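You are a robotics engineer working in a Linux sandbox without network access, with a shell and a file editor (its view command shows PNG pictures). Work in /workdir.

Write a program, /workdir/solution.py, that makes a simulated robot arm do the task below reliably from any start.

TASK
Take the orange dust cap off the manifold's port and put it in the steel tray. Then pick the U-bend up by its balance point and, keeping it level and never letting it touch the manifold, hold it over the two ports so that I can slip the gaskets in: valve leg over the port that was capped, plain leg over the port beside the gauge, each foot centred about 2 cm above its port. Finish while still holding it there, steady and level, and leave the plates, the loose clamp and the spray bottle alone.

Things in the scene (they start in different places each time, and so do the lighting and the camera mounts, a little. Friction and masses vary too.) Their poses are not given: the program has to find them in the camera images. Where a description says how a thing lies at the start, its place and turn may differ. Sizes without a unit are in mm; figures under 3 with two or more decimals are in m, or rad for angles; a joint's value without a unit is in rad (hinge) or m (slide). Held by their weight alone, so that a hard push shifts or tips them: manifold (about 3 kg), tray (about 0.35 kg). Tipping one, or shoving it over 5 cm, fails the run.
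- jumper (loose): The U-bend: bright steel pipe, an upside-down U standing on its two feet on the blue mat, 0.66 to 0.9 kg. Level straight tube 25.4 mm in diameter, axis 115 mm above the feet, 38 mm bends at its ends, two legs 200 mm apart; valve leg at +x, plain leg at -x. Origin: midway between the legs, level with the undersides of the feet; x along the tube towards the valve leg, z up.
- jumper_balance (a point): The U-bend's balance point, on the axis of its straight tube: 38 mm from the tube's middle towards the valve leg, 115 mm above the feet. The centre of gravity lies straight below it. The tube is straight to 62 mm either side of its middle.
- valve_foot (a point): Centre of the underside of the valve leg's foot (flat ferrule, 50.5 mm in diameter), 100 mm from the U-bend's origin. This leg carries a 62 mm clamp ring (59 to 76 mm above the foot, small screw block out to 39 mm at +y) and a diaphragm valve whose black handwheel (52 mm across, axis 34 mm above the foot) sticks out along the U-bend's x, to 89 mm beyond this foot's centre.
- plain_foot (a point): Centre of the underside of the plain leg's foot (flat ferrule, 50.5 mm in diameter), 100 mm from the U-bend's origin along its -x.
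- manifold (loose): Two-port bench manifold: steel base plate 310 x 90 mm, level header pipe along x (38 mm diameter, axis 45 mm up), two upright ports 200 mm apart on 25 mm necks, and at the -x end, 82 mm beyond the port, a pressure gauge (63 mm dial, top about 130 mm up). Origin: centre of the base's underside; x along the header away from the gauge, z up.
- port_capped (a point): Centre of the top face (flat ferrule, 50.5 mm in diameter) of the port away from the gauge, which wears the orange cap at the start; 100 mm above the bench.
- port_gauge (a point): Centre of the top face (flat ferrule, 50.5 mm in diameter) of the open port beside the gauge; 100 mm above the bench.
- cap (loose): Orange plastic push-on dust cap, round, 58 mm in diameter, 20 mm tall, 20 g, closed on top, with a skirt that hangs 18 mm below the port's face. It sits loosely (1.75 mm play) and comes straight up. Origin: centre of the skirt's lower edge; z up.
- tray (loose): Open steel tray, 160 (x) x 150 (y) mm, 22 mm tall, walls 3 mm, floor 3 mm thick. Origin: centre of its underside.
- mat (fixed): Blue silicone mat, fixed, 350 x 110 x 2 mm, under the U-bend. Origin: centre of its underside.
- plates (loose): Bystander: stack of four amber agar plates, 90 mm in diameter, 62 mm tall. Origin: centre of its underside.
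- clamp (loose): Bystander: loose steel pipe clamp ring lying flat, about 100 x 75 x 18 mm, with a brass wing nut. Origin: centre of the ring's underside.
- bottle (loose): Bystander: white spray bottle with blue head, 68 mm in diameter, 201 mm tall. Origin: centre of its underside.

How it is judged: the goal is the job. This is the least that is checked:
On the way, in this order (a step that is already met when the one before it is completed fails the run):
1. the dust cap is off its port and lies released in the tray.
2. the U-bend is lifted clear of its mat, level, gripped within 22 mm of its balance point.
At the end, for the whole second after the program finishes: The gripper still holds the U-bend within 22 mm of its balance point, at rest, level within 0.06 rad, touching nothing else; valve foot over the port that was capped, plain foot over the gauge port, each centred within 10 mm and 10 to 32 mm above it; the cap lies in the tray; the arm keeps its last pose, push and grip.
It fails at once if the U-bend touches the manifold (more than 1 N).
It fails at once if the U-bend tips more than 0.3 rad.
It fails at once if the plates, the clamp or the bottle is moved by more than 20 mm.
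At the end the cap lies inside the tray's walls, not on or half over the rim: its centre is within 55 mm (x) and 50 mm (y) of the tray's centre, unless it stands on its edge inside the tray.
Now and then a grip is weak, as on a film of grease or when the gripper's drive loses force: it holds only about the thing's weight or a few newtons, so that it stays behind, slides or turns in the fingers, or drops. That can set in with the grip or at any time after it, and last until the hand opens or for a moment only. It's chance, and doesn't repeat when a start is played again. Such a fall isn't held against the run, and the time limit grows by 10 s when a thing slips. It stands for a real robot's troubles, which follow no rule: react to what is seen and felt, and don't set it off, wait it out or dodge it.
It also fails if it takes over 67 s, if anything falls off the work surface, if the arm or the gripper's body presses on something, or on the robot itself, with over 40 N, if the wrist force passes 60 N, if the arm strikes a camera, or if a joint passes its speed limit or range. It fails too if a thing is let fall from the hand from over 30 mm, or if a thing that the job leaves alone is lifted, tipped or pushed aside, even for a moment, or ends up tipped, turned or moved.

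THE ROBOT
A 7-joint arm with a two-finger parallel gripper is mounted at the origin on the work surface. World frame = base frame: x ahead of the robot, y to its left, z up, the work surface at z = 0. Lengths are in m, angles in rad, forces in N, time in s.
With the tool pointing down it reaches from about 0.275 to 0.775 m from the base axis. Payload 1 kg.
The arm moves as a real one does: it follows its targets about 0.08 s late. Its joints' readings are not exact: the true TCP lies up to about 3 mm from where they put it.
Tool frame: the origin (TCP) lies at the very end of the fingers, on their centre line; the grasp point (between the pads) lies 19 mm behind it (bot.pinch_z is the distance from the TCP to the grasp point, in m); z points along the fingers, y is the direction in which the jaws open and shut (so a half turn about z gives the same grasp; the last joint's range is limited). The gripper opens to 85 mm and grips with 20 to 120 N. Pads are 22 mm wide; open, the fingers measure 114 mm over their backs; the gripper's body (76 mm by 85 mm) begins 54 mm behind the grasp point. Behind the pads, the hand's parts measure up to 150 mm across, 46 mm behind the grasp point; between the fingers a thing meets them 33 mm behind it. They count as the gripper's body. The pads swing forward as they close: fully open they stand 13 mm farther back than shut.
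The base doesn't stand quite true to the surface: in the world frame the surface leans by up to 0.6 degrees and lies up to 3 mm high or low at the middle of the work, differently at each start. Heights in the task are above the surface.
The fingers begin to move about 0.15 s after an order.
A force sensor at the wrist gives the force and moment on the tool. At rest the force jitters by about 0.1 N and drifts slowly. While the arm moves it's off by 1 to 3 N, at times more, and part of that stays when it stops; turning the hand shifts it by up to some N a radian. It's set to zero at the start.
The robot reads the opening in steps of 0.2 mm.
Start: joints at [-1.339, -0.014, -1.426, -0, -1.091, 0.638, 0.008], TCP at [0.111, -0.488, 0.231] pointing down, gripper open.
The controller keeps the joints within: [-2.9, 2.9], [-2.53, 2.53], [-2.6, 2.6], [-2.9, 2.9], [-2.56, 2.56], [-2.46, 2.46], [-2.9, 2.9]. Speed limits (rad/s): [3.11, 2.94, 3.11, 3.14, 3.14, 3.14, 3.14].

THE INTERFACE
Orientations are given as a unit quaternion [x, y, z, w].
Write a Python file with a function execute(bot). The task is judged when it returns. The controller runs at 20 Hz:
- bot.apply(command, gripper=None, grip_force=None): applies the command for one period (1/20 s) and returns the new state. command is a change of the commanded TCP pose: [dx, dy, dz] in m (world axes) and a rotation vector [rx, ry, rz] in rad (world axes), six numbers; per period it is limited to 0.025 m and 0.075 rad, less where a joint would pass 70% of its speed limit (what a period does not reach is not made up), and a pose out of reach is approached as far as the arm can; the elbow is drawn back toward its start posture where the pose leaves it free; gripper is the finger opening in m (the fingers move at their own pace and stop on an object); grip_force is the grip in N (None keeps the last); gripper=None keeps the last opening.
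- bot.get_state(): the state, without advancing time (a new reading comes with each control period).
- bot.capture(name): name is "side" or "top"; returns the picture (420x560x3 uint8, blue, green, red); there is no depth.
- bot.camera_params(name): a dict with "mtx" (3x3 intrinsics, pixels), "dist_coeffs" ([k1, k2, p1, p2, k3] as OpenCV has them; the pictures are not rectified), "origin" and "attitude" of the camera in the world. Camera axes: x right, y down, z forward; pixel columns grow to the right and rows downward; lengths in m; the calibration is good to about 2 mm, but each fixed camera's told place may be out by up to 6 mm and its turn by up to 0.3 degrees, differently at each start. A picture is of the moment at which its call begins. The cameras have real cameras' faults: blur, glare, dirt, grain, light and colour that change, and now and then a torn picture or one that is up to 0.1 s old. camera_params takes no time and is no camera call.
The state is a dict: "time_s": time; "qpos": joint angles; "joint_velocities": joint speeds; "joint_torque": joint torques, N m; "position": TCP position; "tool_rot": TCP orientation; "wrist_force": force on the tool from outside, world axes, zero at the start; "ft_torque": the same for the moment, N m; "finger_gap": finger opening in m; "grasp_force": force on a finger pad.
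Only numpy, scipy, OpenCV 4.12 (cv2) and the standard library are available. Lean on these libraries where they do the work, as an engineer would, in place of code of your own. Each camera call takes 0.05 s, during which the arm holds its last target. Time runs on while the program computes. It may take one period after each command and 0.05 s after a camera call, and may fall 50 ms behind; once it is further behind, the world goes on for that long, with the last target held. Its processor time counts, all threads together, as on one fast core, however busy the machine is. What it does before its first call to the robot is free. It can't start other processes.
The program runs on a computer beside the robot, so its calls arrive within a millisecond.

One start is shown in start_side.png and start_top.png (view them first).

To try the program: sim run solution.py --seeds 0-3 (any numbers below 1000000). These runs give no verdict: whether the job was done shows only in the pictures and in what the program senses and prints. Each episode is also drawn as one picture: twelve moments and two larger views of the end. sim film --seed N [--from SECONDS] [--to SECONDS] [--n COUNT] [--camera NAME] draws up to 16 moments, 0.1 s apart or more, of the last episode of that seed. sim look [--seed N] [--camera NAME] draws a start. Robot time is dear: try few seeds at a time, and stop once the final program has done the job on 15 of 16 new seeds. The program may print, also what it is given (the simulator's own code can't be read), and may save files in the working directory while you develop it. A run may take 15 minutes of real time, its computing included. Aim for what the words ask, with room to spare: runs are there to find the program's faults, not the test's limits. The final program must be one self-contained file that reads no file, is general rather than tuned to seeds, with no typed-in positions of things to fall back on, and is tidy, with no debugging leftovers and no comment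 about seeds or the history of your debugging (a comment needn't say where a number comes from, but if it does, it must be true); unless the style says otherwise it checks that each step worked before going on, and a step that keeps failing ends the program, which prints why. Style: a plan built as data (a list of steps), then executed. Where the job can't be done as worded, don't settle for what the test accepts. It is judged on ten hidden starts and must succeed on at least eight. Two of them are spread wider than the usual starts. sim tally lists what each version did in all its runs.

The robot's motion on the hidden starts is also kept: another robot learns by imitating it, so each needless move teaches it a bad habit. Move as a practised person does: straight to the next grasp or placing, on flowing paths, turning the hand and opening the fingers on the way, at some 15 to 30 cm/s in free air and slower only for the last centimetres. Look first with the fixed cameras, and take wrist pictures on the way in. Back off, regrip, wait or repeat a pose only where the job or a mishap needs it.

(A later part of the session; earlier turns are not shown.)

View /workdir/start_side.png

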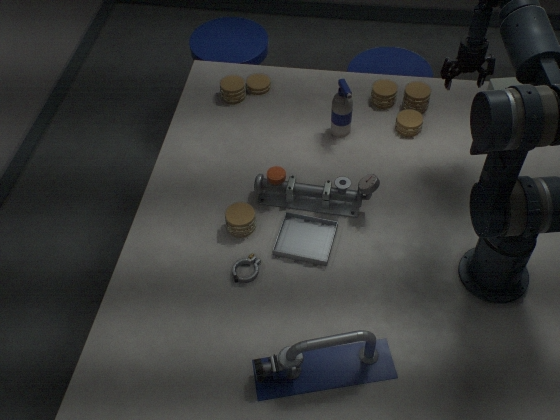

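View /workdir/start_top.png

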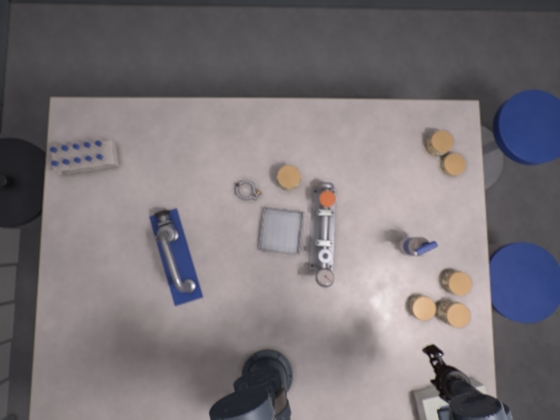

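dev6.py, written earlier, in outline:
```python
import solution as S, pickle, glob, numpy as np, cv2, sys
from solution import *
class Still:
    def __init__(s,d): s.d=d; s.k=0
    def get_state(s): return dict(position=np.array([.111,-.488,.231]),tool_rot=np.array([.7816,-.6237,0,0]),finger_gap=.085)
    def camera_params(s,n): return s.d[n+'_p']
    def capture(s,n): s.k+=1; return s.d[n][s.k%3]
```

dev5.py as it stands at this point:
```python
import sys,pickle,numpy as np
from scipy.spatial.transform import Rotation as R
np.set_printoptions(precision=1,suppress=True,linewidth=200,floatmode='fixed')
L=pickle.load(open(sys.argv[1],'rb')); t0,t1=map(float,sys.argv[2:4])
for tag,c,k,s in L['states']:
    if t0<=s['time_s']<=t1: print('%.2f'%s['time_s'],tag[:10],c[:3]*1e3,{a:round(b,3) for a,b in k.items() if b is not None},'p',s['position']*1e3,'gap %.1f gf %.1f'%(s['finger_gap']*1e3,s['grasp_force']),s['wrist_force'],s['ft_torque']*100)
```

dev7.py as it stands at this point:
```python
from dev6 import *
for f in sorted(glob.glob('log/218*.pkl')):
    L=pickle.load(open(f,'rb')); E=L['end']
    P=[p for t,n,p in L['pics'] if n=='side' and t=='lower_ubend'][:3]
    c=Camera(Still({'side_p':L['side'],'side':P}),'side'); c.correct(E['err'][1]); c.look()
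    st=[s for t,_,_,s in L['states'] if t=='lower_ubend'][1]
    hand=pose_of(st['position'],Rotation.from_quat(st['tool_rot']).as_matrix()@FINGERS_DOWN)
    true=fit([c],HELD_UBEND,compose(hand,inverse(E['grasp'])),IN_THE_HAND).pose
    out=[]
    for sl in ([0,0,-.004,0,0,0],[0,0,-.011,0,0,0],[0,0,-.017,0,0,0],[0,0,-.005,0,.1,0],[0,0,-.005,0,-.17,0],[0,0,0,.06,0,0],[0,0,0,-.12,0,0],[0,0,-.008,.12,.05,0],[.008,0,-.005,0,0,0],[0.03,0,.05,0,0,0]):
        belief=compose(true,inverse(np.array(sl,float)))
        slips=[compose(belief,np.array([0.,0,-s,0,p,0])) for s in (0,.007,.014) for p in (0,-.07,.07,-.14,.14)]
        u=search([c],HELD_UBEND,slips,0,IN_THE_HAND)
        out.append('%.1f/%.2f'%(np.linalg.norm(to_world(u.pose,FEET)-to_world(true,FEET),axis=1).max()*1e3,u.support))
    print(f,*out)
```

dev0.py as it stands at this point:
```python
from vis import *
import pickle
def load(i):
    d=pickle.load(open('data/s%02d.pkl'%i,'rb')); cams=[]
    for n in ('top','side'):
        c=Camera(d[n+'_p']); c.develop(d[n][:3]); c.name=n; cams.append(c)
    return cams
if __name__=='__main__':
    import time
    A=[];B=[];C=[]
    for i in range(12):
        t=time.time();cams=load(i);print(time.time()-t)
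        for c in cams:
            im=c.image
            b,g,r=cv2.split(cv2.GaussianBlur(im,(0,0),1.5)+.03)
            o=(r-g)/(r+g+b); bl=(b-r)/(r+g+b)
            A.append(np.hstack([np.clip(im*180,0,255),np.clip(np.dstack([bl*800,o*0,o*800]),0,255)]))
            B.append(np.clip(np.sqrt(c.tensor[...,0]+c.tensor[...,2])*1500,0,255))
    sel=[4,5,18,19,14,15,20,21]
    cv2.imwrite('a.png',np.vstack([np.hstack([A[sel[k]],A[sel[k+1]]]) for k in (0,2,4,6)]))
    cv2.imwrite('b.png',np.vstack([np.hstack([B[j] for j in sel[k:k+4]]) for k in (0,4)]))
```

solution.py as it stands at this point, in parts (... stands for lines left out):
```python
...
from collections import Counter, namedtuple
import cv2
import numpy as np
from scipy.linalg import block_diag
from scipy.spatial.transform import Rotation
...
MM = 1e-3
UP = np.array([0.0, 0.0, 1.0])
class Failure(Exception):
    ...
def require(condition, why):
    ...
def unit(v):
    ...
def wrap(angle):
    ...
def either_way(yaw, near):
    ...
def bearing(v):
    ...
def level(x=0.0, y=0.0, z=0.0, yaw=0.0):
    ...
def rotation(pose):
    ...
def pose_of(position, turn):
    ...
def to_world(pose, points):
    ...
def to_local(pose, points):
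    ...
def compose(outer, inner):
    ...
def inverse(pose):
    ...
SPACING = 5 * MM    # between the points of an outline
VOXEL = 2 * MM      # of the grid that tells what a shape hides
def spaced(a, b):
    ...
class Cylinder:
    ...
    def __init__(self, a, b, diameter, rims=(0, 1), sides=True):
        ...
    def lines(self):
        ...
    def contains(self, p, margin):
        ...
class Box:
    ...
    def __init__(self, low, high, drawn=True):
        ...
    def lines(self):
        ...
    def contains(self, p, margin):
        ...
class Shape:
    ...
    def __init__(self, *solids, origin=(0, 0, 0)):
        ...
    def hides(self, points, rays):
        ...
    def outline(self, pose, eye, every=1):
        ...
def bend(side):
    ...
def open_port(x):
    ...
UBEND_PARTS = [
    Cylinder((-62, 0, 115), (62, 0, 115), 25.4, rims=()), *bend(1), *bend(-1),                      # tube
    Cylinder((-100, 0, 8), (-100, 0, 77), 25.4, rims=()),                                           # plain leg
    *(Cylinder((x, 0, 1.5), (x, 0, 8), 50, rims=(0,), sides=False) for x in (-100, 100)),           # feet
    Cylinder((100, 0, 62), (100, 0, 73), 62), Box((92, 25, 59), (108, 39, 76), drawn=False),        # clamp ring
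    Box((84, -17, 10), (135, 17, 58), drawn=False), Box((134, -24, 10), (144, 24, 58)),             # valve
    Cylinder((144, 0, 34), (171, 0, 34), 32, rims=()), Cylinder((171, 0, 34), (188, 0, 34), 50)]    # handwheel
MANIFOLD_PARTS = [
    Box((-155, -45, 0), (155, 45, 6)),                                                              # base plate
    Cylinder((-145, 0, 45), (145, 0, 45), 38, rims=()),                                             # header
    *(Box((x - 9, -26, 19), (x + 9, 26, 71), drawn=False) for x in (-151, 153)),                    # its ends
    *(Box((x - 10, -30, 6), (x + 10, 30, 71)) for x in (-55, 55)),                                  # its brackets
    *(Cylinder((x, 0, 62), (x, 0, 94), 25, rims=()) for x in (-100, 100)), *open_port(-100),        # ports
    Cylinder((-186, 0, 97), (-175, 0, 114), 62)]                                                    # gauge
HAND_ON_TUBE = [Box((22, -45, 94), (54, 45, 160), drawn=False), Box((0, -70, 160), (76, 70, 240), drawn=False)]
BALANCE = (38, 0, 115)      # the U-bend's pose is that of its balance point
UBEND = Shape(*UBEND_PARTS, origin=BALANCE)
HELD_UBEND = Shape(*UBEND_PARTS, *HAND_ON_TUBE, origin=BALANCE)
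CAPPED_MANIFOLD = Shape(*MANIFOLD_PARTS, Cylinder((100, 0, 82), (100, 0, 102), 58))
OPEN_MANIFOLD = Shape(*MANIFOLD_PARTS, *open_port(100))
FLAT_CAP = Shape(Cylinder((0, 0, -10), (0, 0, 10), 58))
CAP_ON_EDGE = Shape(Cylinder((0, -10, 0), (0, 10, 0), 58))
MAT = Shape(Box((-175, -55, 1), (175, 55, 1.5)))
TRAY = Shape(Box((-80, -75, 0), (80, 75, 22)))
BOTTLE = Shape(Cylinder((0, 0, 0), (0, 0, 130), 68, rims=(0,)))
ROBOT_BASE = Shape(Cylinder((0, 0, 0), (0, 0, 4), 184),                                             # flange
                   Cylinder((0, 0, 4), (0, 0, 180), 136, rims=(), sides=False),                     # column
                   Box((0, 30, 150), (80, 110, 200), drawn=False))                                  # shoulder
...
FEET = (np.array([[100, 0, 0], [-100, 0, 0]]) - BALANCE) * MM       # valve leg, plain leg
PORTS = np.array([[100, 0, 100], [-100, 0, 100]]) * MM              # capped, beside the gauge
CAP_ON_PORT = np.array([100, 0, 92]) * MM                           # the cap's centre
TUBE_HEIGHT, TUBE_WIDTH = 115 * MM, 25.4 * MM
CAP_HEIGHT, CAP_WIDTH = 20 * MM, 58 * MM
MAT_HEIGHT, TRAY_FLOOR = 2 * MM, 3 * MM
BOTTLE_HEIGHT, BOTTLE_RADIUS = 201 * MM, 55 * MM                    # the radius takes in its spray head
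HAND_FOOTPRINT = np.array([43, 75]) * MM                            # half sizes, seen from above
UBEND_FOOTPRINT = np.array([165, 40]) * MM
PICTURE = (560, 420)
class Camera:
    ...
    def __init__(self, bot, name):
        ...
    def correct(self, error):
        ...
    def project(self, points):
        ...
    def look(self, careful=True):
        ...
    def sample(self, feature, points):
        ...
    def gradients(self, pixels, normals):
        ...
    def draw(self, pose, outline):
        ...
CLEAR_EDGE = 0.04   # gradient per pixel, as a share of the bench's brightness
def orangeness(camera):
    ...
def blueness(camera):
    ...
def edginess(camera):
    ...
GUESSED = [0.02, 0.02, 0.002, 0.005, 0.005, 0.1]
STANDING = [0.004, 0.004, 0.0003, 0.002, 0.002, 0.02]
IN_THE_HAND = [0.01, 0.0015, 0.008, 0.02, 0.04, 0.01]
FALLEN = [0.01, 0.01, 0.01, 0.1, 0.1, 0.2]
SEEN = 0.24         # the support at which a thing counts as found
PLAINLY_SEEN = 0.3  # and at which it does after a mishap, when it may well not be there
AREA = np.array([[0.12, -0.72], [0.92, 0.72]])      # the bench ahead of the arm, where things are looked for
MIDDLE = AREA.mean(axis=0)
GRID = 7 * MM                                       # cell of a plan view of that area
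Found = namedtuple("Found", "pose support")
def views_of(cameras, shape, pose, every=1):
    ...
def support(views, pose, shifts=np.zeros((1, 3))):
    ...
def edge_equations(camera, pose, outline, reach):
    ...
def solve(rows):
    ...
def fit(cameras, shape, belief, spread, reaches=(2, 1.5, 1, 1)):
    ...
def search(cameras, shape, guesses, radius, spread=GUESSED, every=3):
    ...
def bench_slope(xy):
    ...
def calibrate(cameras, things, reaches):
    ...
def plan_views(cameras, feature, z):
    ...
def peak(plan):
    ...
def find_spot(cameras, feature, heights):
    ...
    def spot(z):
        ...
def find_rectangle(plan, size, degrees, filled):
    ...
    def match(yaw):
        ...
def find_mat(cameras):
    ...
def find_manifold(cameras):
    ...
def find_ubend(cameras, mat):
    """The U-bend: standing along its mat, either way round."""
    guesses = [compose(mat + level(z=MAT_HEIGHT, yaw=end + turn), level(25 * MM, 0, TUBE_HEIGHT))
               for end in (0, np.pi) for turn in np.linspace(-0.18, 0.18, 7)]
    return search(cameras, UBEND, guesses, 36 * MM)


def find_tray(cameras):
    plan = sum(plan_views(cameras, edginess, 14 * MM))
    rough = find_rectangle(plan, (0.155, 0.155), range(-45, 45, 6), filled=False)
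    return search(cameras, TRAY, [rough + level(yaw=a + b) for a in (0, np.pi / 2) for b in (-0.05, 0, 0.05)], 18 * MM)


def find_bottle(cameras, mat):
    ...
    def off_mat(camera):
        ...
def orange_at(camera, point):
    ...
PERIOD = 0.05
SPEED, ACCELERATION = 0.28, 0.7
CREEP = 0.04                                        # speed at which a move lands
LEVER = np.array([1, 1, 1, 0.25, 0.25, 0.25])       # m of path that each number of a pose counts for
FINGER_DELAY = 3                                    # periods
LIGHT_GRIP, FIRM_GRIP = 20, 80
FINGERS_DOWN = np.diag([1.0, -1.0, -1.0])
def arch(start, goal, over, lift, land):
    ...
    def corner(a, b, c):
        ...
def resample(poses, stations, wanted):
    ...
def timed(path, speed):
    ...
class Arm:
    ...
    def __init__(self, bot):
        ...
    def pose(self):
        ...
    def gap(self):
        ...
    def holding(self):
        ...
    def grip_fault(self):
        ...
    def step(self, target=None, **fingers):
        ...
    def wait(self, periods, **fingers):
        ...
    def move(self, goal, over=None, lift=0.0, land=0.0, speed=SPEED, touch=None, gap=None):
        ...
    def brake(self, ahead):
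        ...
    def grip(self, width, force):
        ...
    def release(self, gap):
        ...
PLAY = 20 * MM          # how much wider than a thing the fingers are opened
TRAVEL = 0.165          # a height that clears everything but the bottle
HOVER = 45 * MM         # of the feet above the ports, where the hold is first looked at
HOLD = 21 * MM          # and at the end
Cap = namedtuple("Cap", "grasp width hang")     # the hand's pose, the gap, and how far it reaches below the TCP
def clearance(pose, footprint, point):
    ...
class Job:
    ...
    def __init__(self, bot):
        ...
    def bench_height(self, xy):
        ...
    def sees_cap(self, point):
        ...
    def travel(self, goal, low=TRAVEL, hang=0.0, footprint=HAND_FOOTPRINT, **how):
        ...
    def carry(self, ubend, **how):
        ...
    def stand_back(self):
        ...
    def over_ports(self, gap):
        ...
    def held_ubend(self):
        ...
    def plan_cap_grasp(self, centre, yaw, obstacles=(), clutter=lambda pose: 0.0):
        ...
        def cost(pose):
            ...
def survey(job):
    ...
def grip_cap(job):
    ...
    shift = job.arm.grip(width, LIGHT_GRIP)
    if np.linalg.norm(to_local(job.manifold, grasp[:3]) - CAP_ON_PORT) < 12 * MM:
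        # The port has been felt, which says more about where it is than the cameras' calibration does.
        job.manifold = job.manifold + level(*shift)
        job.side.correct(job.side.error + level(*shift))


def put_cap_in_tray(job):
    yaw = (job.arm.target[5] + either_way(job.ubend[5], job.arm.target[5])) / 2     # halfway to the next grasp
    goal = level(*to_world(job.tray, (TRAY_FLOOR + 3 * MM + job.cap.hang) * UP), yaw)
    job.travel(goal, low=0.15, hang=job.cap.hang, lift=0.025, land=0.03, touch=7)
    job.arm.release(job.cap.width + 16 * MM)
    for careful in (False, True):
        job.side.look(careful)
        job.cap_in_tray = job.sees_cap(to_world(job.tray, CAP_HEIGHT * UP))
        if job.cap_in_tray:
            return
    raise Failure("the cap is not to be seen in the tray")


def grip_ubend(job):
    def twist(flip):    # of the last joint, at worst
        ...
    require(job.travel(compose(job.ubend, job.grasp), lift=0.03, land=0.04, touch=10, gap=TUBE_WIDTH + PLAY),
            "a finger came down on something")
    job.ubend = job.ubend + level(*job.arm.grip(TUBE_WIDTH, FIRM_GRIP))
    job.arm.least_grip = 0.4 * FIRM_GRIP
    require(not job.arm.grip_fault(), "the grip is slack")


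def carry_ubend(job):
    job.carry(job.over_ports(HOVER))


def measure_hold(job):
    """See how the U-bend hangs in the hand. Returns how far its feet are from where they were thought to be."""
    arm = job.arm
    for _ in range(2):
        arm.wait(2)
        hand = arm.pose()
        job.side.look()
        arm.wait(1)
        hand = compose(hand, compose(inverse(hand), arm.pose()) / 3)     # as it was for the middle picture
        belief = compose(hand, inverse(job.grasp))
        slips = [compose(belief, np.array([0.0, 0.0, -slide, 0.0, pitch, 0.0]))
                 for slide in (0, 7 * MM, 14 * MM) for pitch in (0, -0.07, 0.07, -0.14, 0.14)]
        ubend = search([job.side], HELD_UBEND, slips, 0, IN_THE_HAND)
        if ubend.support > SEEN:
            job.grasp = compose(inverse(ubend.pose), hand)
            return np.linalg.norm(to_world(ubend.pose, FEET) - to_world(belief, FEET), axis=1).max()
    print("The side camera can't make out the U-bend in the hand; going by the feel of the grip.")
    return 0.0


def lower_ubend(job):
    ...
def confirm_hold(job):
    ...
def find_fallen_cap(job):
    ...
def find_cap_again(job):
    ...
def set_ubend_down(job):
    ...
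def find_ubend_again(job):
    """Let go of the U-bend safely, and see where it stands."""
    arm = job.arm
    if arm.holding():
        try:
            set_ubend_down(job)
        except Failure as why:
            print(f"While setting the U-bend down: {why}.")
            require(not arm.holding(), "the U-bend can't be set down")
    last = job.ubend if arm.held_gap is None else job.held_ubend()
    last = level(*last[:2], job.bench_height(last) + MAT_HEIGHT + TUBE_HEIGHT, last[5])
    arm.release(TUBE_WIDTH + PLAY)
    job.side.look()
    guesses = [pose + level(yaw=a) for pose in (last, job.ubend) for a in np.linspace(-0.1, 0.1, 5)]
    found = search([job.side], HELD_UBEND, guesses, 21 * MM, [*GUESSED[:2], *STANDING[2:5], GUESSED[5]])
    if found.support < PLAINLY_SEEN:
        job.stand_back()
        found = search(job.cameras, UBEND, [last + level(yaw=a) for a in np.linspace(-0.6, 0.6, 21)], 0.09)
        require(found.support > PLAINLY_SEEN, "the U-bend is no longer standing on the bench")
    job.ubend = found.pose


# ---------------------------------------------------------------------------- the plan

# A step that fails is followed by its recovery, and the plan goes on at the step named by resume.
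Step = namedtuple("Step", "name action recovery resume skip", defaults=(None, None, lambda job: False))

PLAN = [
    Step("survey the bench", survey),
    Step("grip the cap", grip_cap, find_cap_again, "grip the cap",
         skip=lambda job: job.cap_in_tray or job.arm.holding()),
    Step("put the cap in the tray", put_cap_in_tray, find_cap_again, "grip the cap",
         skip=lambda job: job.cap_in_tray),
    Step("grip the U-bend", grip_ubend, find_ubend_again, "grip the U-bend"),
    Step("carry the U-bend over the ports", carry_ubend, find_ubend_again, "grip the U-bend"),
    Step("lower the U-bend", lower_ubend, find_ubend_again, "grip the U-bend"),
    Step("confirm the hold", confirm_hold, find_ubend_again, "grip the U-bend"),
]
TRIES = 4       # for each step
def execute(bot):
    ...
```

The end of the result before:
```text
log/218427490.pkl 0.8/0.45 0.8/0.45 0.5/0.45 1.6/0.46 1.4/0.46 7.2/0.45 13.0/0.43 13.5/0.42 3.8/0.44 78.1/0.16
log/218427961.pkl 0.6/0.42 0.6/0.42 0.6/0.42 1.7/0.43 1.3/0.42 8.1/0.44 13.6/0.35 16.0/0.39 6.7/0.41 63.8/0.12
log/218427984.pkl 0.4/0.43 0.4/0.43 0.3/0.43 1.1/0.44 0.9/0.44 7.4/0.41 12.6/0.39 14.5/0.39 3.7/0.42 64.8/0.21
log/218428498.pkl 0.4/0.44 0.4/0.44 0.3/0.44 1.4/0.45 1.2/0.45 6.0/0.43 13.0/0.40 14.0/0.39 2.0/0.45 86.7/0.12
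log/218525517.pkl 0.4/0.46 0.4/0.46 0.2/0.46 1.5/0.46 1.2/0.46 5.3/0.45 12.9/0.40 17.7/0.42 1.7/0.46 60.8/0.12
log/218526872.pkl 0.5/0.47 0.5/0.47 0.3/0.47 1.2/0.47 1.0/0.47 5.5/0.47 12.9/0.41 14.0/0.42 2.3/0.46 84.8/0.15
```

```bash
cd /workdir; cat > dev8.py <<'E'
from dev6 import *
for f in sorted(glob.glob('log/218*.pkl'))+['log/217957982.pkl']:
  for tag in ('lower_ubend','confirm_hold'):
    L=pickle.load(open(f,'rb')); E=L['end']
    P=[p for t,n,p in L['pics'] if n=='side' and t==tag][:3]
    c=Camera(Still({'side_p':L['side'],'side':P}),'side'); c.correct(E['err'][1]); c.look()
    st=[s for t,_,_,s in L['states'] if t==tag][1]
    hand=pose_of(st['position'],Rotation.from_quat(st['tool_rot']).as_matrix()@FINGERS_DOWN)
    b=compose(hand,level(z=.0187)); out=[];o2=[]
    for r in (-.12,-.08,-.04,0,.04,.08,.12):
        g=compose(b,np.array([0,0,0,r,0,0.]))
        u=fit([c],HELD_UBEND,g,[.01,.0015,.008,.1,.04,.01],(2,2,1.5,1.5,1,1,1,1))
        out.append('%4.0f/%.2f'%(compose(inverse(b),u.pose)[3]*1e3,u.support))
        u=fit([c],HELD_UBEND,g,[.01,.0015,.008,.001,.04,.01],(2,1.5,1,1)); o2.append('%.3f'%u.support)
    print(*out,'|',*o2)
E
python3 dev8.py
```

```text
 -35/0.44  -33/0.45  -27/0.45   -4/0.45   10/0.45   33/0.45   74/0.43 | 0.402 0.437 0.448 0.451 0.446 0.432 0.414
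 -11/0.44   -4/0.45   -0/0.45   11/0.45   19/0.45   56/0.44  165/0.42 | 0.406 0.426 0.441 0.454 0.447 0.439 0.424
 -20/0.42  -16/0.42  -11/0.42   -7/0.42   -4/0.42    0/0.41    6/0.41 | 0.373 0.398 0.415 0.415 0.385 0.362 0.338
 -25/0.41  -22/0.42  -19/0.42  -15/0.42  -10/0.41   -7/0.41    3/0.40 | 0.356 0.388 0.414 0.411 0.388 0.348 0.323
 -22/0.42  -11/0.42   -3/0.43    2/0.43    7/0.43   13/0.43   21/0.43 | 0.376 0.398 0.424 0.434 0.430 0.418 0.387
 -40/0.43  -37/0.43  -23/0.44    1/0.43   13/0.43   21/0.42   38/0.42 | 0.399 0.420 0.436 0.433 0.420 0.404 0.382
  -8/0.44   -2/0.44   -0/0.44    9/0.44   14/0.45   17/0.45   23/0.45 | 0.370 0.415 0.432 0.448 0.450 0.428 0.400
 -38/0.40  -26/0.40  -27/0.40  -11/0.41    8/0.40   36/0.39  174/0.37 | 0.368 0.397 0.408 0.403 0.393 0.378 0.367
  -4/0.45    0/0.46    4/0.46    7/0.46   11/0.46   15/0.46   17/0.46 | 0.379 0.425 0.451 0.462 0.463 0.438 0.398
 -16/0.41   -8/0.41   -1/0.41    7/0.41   21/0.40   64/0.39  206/0.33 | 0.363 0.385 0.402 0.403 0.397 0.378 0.332
  -5/0.46   -2/0.47   -1/0.46    6/0.47    9/0.47   14/0.47   18/0.47 | 0.404 0.429 0.461 0.472 0.459 0.430 0.404
  -4/0.45   -1/0.45    2/0.45    6/0.45   10/0.45   14/0.45  165/0.42 | 0.384 0.412 0.442 0.447 0.447 0.423 0.407
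  -9/0.47   -6/0.48   -3/0.48   -2/0.48    3/0.48    8/0.48   16/0.48 | 0.424 0.461 0.487 0.482 0.463 0.441 0.419
 -11/0.47   -5/0.48   -2/0.48   -0/0.48    4/0.48   16/0.48  129/0.45 | 0.428 0.452 0.481 0.484 0.465 0.456 0.450
```

```bash
cd /workdir; python3 - <<'E'
s=open('solution.py').read()
def rep(a,b):
    global s
    assert s.count(a)==1,(a,s.count(a)); s=s.replace(a,b)
rep('''        slips = [compose(belief, np.array([0.0, 0.0, -slide, 0.0, pitch, 0.0]))
                 for slide in (0, 7 * MM, 14 * MM) for pitch in (0, -0.07, 0.07, -0.14, 0.14)]
        ubend = search([job.side], HELD_UBEND, slips, 0, IN_THE_HAND)
''','''        ubend = find_held_ubend(job.side, belief)
''')
rep('''def find_tray(cameras):''','''def find_held_ubend(camera, belief):
    """The U-bend in the hand: as believed, unless having slid or turned in the fingers fits clearly better."""
    turns = [(0, pitch) for pitch in (0, -0.07, 0.07, -0.14, 0.14)] + [(roll, 0) for roll in (-0.06, 0.06, -0.12, 0.12)]
    slips = [compose(belief, np.r_[-slide * UP, turn, 0]) for slide in np.arange(-4, 17, 4) * MM for turn in turns]
    firm = fit([camera], HELD_UBEND, belief, IN_THE_HAND, (2, 2, 1.5, 1, 1))
    slipped = search([camera], HELD_UBEND, slips, 0, IN_THE_HAND, every=2)
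    return slipped if slipped.support > firm.support + 0.015 else firm


def find_tray(cameras):''')
open('solution.py','w').write(s)
s=open('dev7.py').read()
a=s.index("        slips=");b=s.index("        out.append")
s=s[:a]+"        t=time.process_time(); u=find_held_ubend(c,belief); t=time.process_time()-t\n"+s[b:]
s=s.replace("for sl in (","for sl in ([0]*6,").replace("print(f,*out)","print(*out,'%.2f'%t)")
open('dev7.py','w').write("import time\n"+s)
E
python3 dev7.py
cat > after.py <<'E'
VALVE=Shape(Box((134,-24,10),(144,24,58)),Cylinder((144,0,34),(171,0,34),32,rims=()),Cylinder((171,0,34),(188,0,34),50),origin=BALANCE)
def AFTER(job,r):
    if not job.arm.holding(): return
    r.tag='after'; job.top.look(); job.side.look()
    u=job.held_ubend(); job.top.correct(job.top.error+job.side.error-LOG['survey']['err'][1])
    v=search([job.top],VALVE,[u],.012,[.01,.01,1e-4,1e-4,1e-4,1e-4],1)
    print('  top camera: valve offset from belief',to_local(u,v.pose[:3])*1e3,'sup %.2f'%v.support)
E
cat > faults.py <<'E'
MODE=%r
DONE=[]
def FAULT(r,k):
    """Emulate losing the thing by opening the fingers for a moment, once."""
    tag,n0,n1,gap={'cap_stay':('put_cap_in_tray',-1,14,.064),'cap_drop':('put_cap_in_tray',17,21,.068),'cap_drop2':('put_cap_in_tray',22,26,.068),
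                   'ub_stay':('carry_ubend',-1,14,.032),'ub_drop':('carry_ubend',11,15,.034),'ub_slack':('carry_ubend',36,0,0)}[MODE]
    if r.tag!=tag or DONE: return k
    if MODE=='ub_slack':
        if r.n>=n0: JOB[0].arm.least_grip=200; DONE.append(1)
        return k
    if n0<r.n<n1:
        JOB[0].arm.least_grip=0; return dict(k,gripper=gap)
    if r.n>=n1: DONE.append(1); return dict(k,gripper=0.)
    return k
E
for m in cap_stay cap_drop ub_stay ub_slack; do python3 -c "print(open('faults.py').read()%'$m')" > f.py; cat solution.py f.py after.py harness.py > run_$m.py; done
sim run run_cap_stay.py --seeds 7; sim run run_cap_drop.py --seeds 2;  sim run run_ub_stay.py --seeds 8; sim run run_ub_slack.py --seeds 9
```

```text
0.7/0.45 0.5/0.45 0.8/0.45 0.6/0.45 1.1/0.46 1.8/0.46 6.6/0.45 0.6/0.45 2.0/0.45 1.3/0.45 61.6/0.15 0.16
0.1/0.42 7.0/0.43 7.3/0.43 0.2/0.42 1.1/0.42 1.6/0.43 6.2/0.43 0.7/0.43 8.8/0.43 2.1/0.42 60.5/0.13 0.15
0.4/0.43 0.3/0.43 0.3/0.43 0.3/0.43 1.5/0.44 1.1/0.44 0.4/0.43 0.4/0.43 3.0/0.43 0.9/0.43 68.6/0.22 0.14
0.2/0.44 0.3/0.44 0.3/0.44 0.2/0.44 1.7/0.45 1.3/0.45 6.1/0.43 0.2/0.44 14.6/0.40 0.7/0.45 82.8/0.11 0.13
0.2/0.46 0.3/0.46 1.9/0.46 0.2/0.46 1.1/0.46 0.6/0.46 5.2/0.45 0.2/0.46 6.5/0.45 0.7/0.46 70.0/0.14 0.14
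0.4/0.47 0.4/0.47 0.4/0.47 0.4/0.47 0.9/0.47 0.5/0.47 5.2/0.47 0.4/0.47 13.7/0.43 0.8/0.47 85.3/0.15 0.15
seed 7: ran (23.18 s, 0.43 s of it while the program computed)
  peaks (forces smoothed over 0.04 s; joint_speed as a share of its limit): {'wrist_N': 16.94, 'joint_speed': 0.23}
  printed:
      grip 58.1 gf 20 shift 0.0
    Could not put the cap in the tray: it has slipped out of the fingers.
      grip 56.7 gf 19 shift 1.4
      grip 23.3 gf 78 shift 0.0
      hold moved 2.9 grasp [ -2.4   0.2  -1.0   1.3 -12.0  -1.3] feet [ 1.7 -0.2 46.8  1.7 -0.6 48.8] tilt 0.009 sup 0.46
      hold moved 1.5 grasp [-2.7  0.4 -1.9  5.0 -8.5 -1.3] feet [ 0.2 -0.7 21.6  0.2 -0.6 21.0] tilt 0.005 sup 0.47
    The cap is in the tray and the U-bend is held over the ports.
      manifold moved [-0.1 -0.1  0.0  0.1 -0.0 -0.4]
      survey@0.0 grip_cap@0.7 put_cap_in_tray@4.2 find_cap_again@5.4 grip_cap@8.9 put_cap_in_tray@12.1 grip_ubend@14.4 carry_ubend@17.5 lower_ubend@20.5 confirm_hold@21.3 end@21.6 log/218897294.pkl
      top camera: valve offset from belief [-3.4  0.7  0.0] sup 0.41
seed 7 drawn, picture: /workdir/pics/film_50_7.png
1 run
seed 2: ran (38.42 s, 0.22 s of it while the program computed)
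  peaks (forces smoothed over 0.04 s; joint_speed as a share of its limit): {'wrist_N': 49.46, 'joint_speed': 0.36}
  printed:
      grip 57.4 gf 20 shift 0.0
    Could not put the cap in the tray: it has slipped out of the fingers.
    Could not grip the cap: a finger came down on something.
    Could not grip the cap: a finger came down on something.
      grip 57.6 gf 20 shift 0.0
      grip 23.3 gf 78 shift 0.0
      hold moved 1.7 grasp [ 1.0  0.2 -1.3 -1.5  0.7  1.7] feet [-0.4  0.0 48.5 -0.4  0.2 47.8] tilt 0.007 sup 0.45
      hold moved 1.2 grasp [ 0.2  0.4 -1.8  1.7  1.9  2.7] feet [ 0.6  0.2 21.0  0.6  0.2 20.8] tilt 0.004 sup 0.44
    The cap is in the tray and the U-bend is held over the ports.
      manifold moved [-0.7 -0.5 -0.0  0.0 -0.1 -2.5]
      survey@0.0 grip_cap@0.5 put_cap_in_tray@4.3 find_cap_again@5.9 grip_cap@9.4 find_cap_again@11.9 grip_cap@15.2 find_cap_again@18.0 grip_cap@21.3 put_cap_in_tray@25.6 grip_ubend@28.1 carry_ubend@32.6 lower_ubend@35.7 confirm_hold@36.5 end@36.8 log/218996149.pkl
      top camera: valve offset from belief [-1.9  0.6  0.0] sup 0.36
seed 2 drawn, picture: /workdir/pics/film_51_2.png
1 run
seed 8: ran (19.42 s, 0.28 s of it while the program computed)
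  peaks (forces smoothed over 0.04 s; joint_speed as a share of its limit): {'wrist_N': 17.74, 'joint_speed': 0.26}
  printed:
      grip 57.9 gf 19 shift 1.3
      grip 23.3 gf 78 shift 0.0
    Could not carry the U-bend over the ports: it has slipped out of the fingers.
      grip 23.3 gf 78 shift 3.2
      hold moved 3.7 grasp [  1.1  -0.0  -0.9  -2.8 -13.2  -5.0] feet [-1.8  0.9 46.9 -1.8 -0.3 49.1] tilt 0.011 sup 0.45
      hold moved 2.4 grasp [ 0.9  0.2 -2.4  1.5 -2.6 -8.2] feet [ 0.6 -0.4 22.5  0.6 -1.1 20.4] tilt 0.011 sup 0.45
    The cap is in the tray and the U-bend is held over the ports.
      manifold moved [-0.6  0.4 -0.0  0.0 -0.0 -0.8]
      survey@0.0 grip_cap@0.6 put_cap_in_tray@4.8 grip_ubend@7.2 carry_ubend@10.2 find_ubend_again@11.5 grip_ubend@12.1 carry_ubend@14.2 lower_ubend@16.7 confirm_hold@17.5 end@17.8 log/219163036.pkl
      top camera: valve offset from belief [-1.5 -1.0 -0.0] sup 0.39
seed 8 drawn, picture: /workdir/pics/film_52_8.png
1 run
seed 9: ran (23.39 s, 0.19 s of it while the program computed)
  peaks (forces smoothed over 0.04 s; joint_speed as a share of its limit): {'wrist_N': 9.09, 'joint_speed': 0.24}
  printed:
      grip 58.1 gf 21 shift -2.9
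      grip 23.3 gf 79 shift -2.0
    Could not carry the U-bend over the ports: the grip has gone slack.
      grip 23.3 gf 78 shift 0.0
      hold moved 2.6 grasp [-2.1  0.3  0.5  1.7  2.3 -2.5] feet [ 2.8 -0.4 47.0  2.9 -1.1 46.1] tilt 0.003 sup 0.41
      hold moved 1.4 grasp [-2.6  0.6  0.8  5.1 -5.1 -6.1] feet [-0.5 -0.2 19.8 -0.5 -1.0 21.2] tilt 0.012 sup 0.41
    The cap is in the tray and the U-bend is held over the ports.
      manifold moved [ 0.9 -3.2  0.0  0.1  0.2  7.1]
      survey@0.0 grip_cap@0.5 put_cap_in_tray@4.2 grip_ubend@7.3 carry_ubend@10.4 find_ubend_again@12.5 grip_ubend@16.1 carry_ubend@17.0 lower_ubend@20.7 confirm_hold@21.5 end@21.8 log/219267037.pkl
      top camera: valve offset from belief [-1.9 -5.9 -0.0] sup 0.39
seed 9 drawn, picture: /workdir/pics/film_53_9.png
1 run
```

View /workdir/pics/film_51_2.png

```bash
cd /workdir; cat > dev9.py <<'E'
from dev6 import *
def cams(L,tag,k=0):
    out=[]
    for n,e in zip(('top','side'),L['end']['err']):
        P=[p for t,m,p in L['pics'] if m==n and t==tag]
        if not P: continue
        c=Camera(Still({n+'_p':L[n],n:P[k*3:k*3+3] if k>=0 else P[-3:]}),n); c.correct(e); c.look(); out.append(c)
    return out
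def crop(c,things,pt,f=6,h=45):
    u,v=c.project(pt); o=np.array([u-h,v-h]); M=np.array([[f,0,-o[0]*f],[0,f,-o[1]*f]],float)
    im=cv2.warpAffine(np.clip(c.image*190,0,255).astype('uint8'),M,(2*h*f,2*h*f),flags=cv2.INTER_CUBIC)
    for sh,p in things:
        for _,ol in views_of([c],sh,p):
            for q in (c.draw(p,ol)[0]-o)*f: cv2.circle(im,(int(q[0]),int(q[1])),1,(0,255,0),-1)
    return im
if __name__=='__main__':
    A=[]
    L=pickle.load(open('log/218897294.pkl','rb')); m=L['survey']['man']; on=to_world(m,CAP_ON_PORT)
    c=cams(L,'find_cap_again')[1]; f=fit([c],FLAT_CAP,level(*on),STANDING); print((f.pose[:3]-on)*1e3,f.support,orange_at(c,on)); A.append(crop(c,[(FLAT_CAP,f.pose)],on))
    L=pickle.load(open('log/218996149.pkl','rb')); C=cams(L,'find_cap_again'); spot=find_spot(C,orangeness,np.arange(.015,.12,.01)); print(spot)
    flat=search(C,FLAT_CAP,[level(*spot)-level(z=dz) for dz in (0,.006,.012)],.012,FALLEN,1); print(flat.pose*1e3,flat.support)
    edge=search(C,CAP_ON_EDGE,[level(*spot[:2],.029,a) for a in np.radians(range(0,180,15))],.015,FALLEN,1); print(edge.pose*1e3,edge.support)
    A+=[crop(c,[(FLAT_CAP,flat.pose)],spot) for c in C]
    L=pickle.load(open('log/219267037.pkl','rb')); C=cams(L,'after'); E=L['end']; st=E['state']
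    hand=pose_of(st['position'],Rotation.from_quat(st['tool_rot']).as_matrix()@FINGERS_DOWN); u=compose(hand,inverse(E['grasp']))
    C[0].correct(C[0].error+E['err'][1]-L['survey']['err'][1])
    B=[crop(C[0],[(UBEND,u)],u[:3]),crop(C[0],[(OPEN_MANIFOLD,E['man'])],u[:3]),crop(C[1],[(UBEND,u),(OPEN_MANIFOLD,E['man'])],u[:3]-[.03,0,.1],5,54)]
    cv2.imwrite('a.png',np.vstack([np.hstack(A),np.hstack(B)]))
E
python3 dev9.py; python3 dev5.py log/218996149.pkl 11.5 12.1;python3 dev5.py log/218996149.pkl 17.6 18.1
```

View /workdir/a.png

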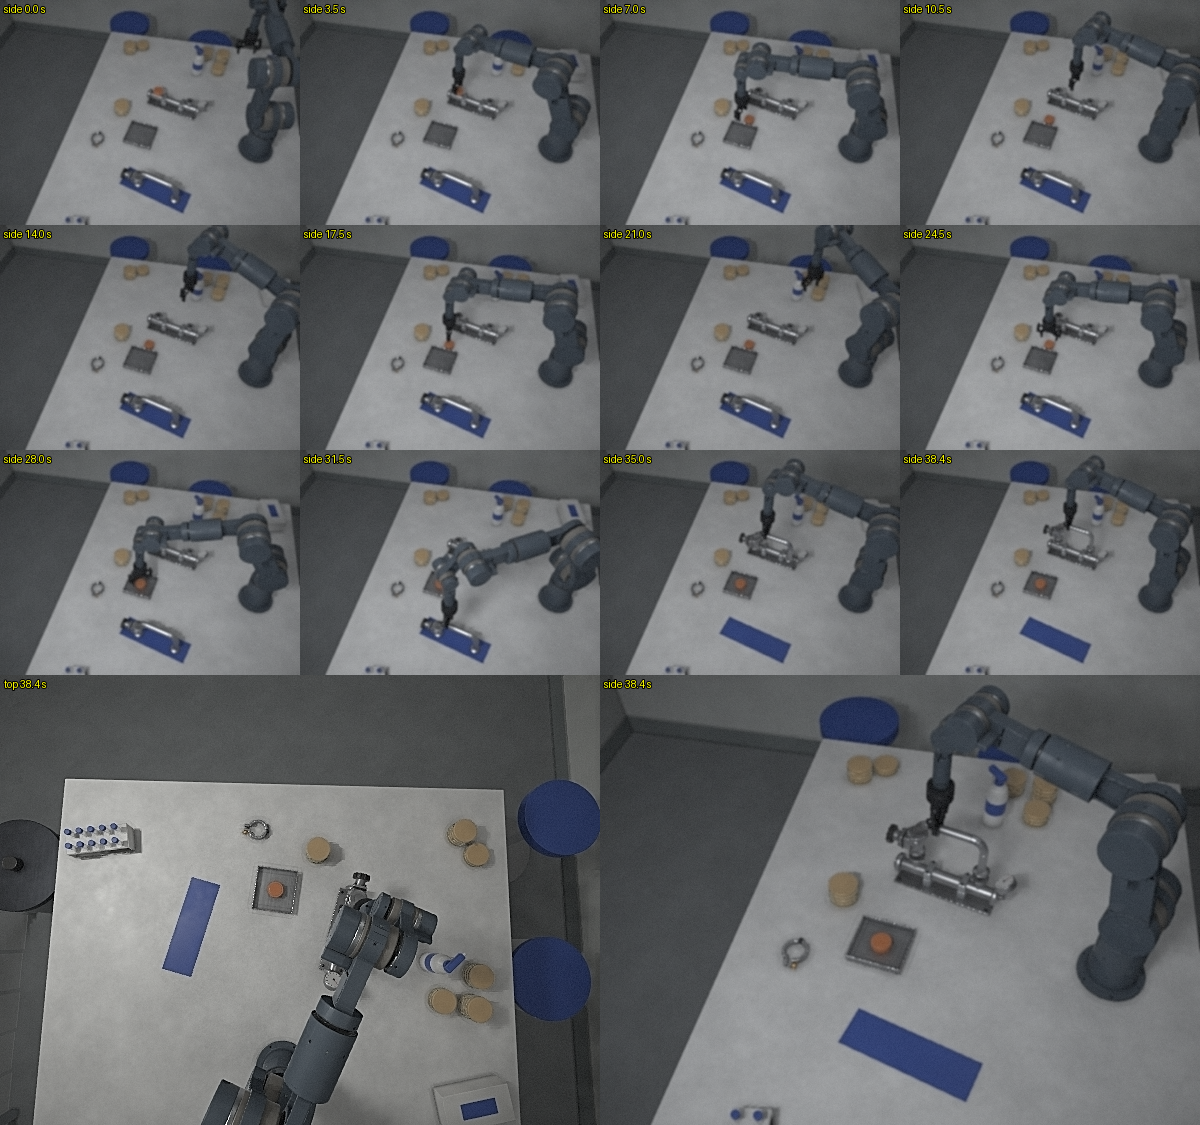

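```text
[ 0.4  0.9 -0.0] 0.45533429659329927 0.16427416
[ 0.6 -0.1  0.0]
[606.6 -76.2   9.7  -0.2  -7.9  -2.0] 0.5113319873809814
[602.6 -58.0  36.0   5.4   0.1 186.2] 0.33907871752713636
11.52 grip_cap [ 0.1  0.1 -9.1] {'gripper': 0.078} p [606.0 -75.7  47.7] gap 78.0 gf 0.0 [-0.0  1.6 -1.6] [-0.3 -0.8 -0.6]
11.57 grip_cap [ 0.0  0.0 -7.5] {'gripper': 0.078} p [605.5 -75.6  37.1] gap 78.0 gf 0.0 [ 0.1  1.3 -0.9] [-2.0 -0.1 -0.5]
11.62 grip_cap [ 0.0  0.0 -6.1] {'gripper': 0.078} p [605.2 -75.6  28.6] gap 78.0 gf 0.0 [-0.0  2.0 -1.5] [-1.9  0.4 -0.5]
11.67 grip_cap [ 0.0  0.0 -5.0] {'gripper': 0.078} p [605.3 -75.6  22.0] gap 78.0 gf 0.0 [-0.4  2.0 -1.3] [-1.7  1.1  0.1]
11.72 grip_cap [ 0.0  0.0 -4.1] {'gripper': 0.078} p [605.8 -75.6  17.1] gap 78.0 gf 0.0 [-0.1  2.4  0.2] [-1.1  0.2 -0.4]
11.77 grip_cap [ 0.0  0.0 -3.4] {'gripper': 0.078} p [606.3 -75.7  13.2] gap 78.0 gf 0.0 [-0.3  2.0  0.5] [-1.7 -0.6 -1.0]
11.82 grip_cap [ 0.0  0.0 -2.8] {'gripper': 0.078} p [606.8 -75.7  10.8] gap 78.0 gf 21.4 [-7.7  2.9 43.5] [210.9 154.1  31.8]
11.87 grip_cap [0.2 0.6 5.5] {} p [606.9 -75.7  10.4] gap 78.0 gf 27.0 [-10.7   3.3  54.5] [264.2 210.4  44.2]
11.92 find_cap_a [0.0 0.0 0.0] {'gripper': 0.078, 'grip_force': 20} p [607.0 -75.7  10.7] gap 78.0 gf 19.5 [-10.8   3.5  39.5] [199.2 205.0  43.2]
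11.97 find_cap_a [0.0 0.0 1.2] {} p [607.1 -75.8  11.0] gap 78.0 gf 14.0 [-7.2  2.4 28.4] [133.0 135.4  28.1]
12.02 find_cap_a [0.0 0.0 1.6] {} p [607.2 -75.8  11.1] gap 78.0 gf 12.6 [-6.9  2.2 25.2] [117.9 127.3  27.4]
12.07 find_cap_a [0.0 0.0 2.8] {} p [607.1 -75.8  11.3] gap 78.0 gf 7.7 [-3.1  1.7 15.2] [65.5 59.7 12.2]
17.62 grip_cap [ 0.1  0.1 -9.0] {'gripper': 0.078} p [606.3 -75.7  49.2] gap 78.0 gf 0.0 [0.4 1.2 1.2] [-0.7 -0.1  0.6]
17.67 grip_cap [ 0.0  0.0 -7.5] {'gripper': 0.078} p [605.8 -75.6  38.4] gap 78.0 gf 0.0 [-1.6  1.7 -1.0] [-1.5  0.5 -1.0]
17.72 grip_cap [ 0.0  0.0 -6.1] {'gripper': 0.078} p [605.5 -75.6  29.6] gap 78.0 gf 0.0 [-0.6  1.0 -1.2] [-1.2  0.1 -0.6]
17.77 grip_cap [ 0.0  0.0 -5.0] {'gripper': 0.078} p [605.5 -75.6  22.8] gap 78.0 gf 0.0 [-1.4  1.0 -1.9] [-0.7  0.2 -1.3]
17.82 grip_cap [ 0.0  0.0 -4.1] {'gripper': 0.078} p [605.9 -75.7  17.6] gap 78.0 gf 0.0 [ 0.1  1.7 -0.1] [-1.9  0.3 -0.4]
17.87 grip_cap [ 0.0  0.0 -3.4] {'gripper': 0.078} p [606.3 -75.7  13.5] gap 78.0 gf 0.0 [-0.7  1.8  0.2] [-1.2  0.2 -0.7]
17.92 grip_cap [ 0.0  0.0 -2.8] {'gripper': 0.078} p [606.8 -75.7  10.9] gap 78.0 gf 20.4 [-7.2  2.5 40.6] [199.8 139.0  28.4]
17.97 grip_cap [0.2 0.6 5.6] {} p [606.9 -75.7  10.4] gap 78.0 gf 27.0 [-10.7   3.3  54.4] [265.9 207.8  42.8]
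18.02 find_cap_a [0.0 0.0 0.0] {'gripper': 0.078, 'grip_force': 20} p [607.0 -75.8  10.8] gap 78.0 gf 18.4 [-10.9   2.7  37.2] [186.5 186.9  38.1]
18.07 find_cap_a [0.0 0.0 1.2] {} p [607.2 -75.8  11.1] gap 78.0 gf 12.3 [-6.5  2.0 25.0] [114.3 120.9  25.0]
```

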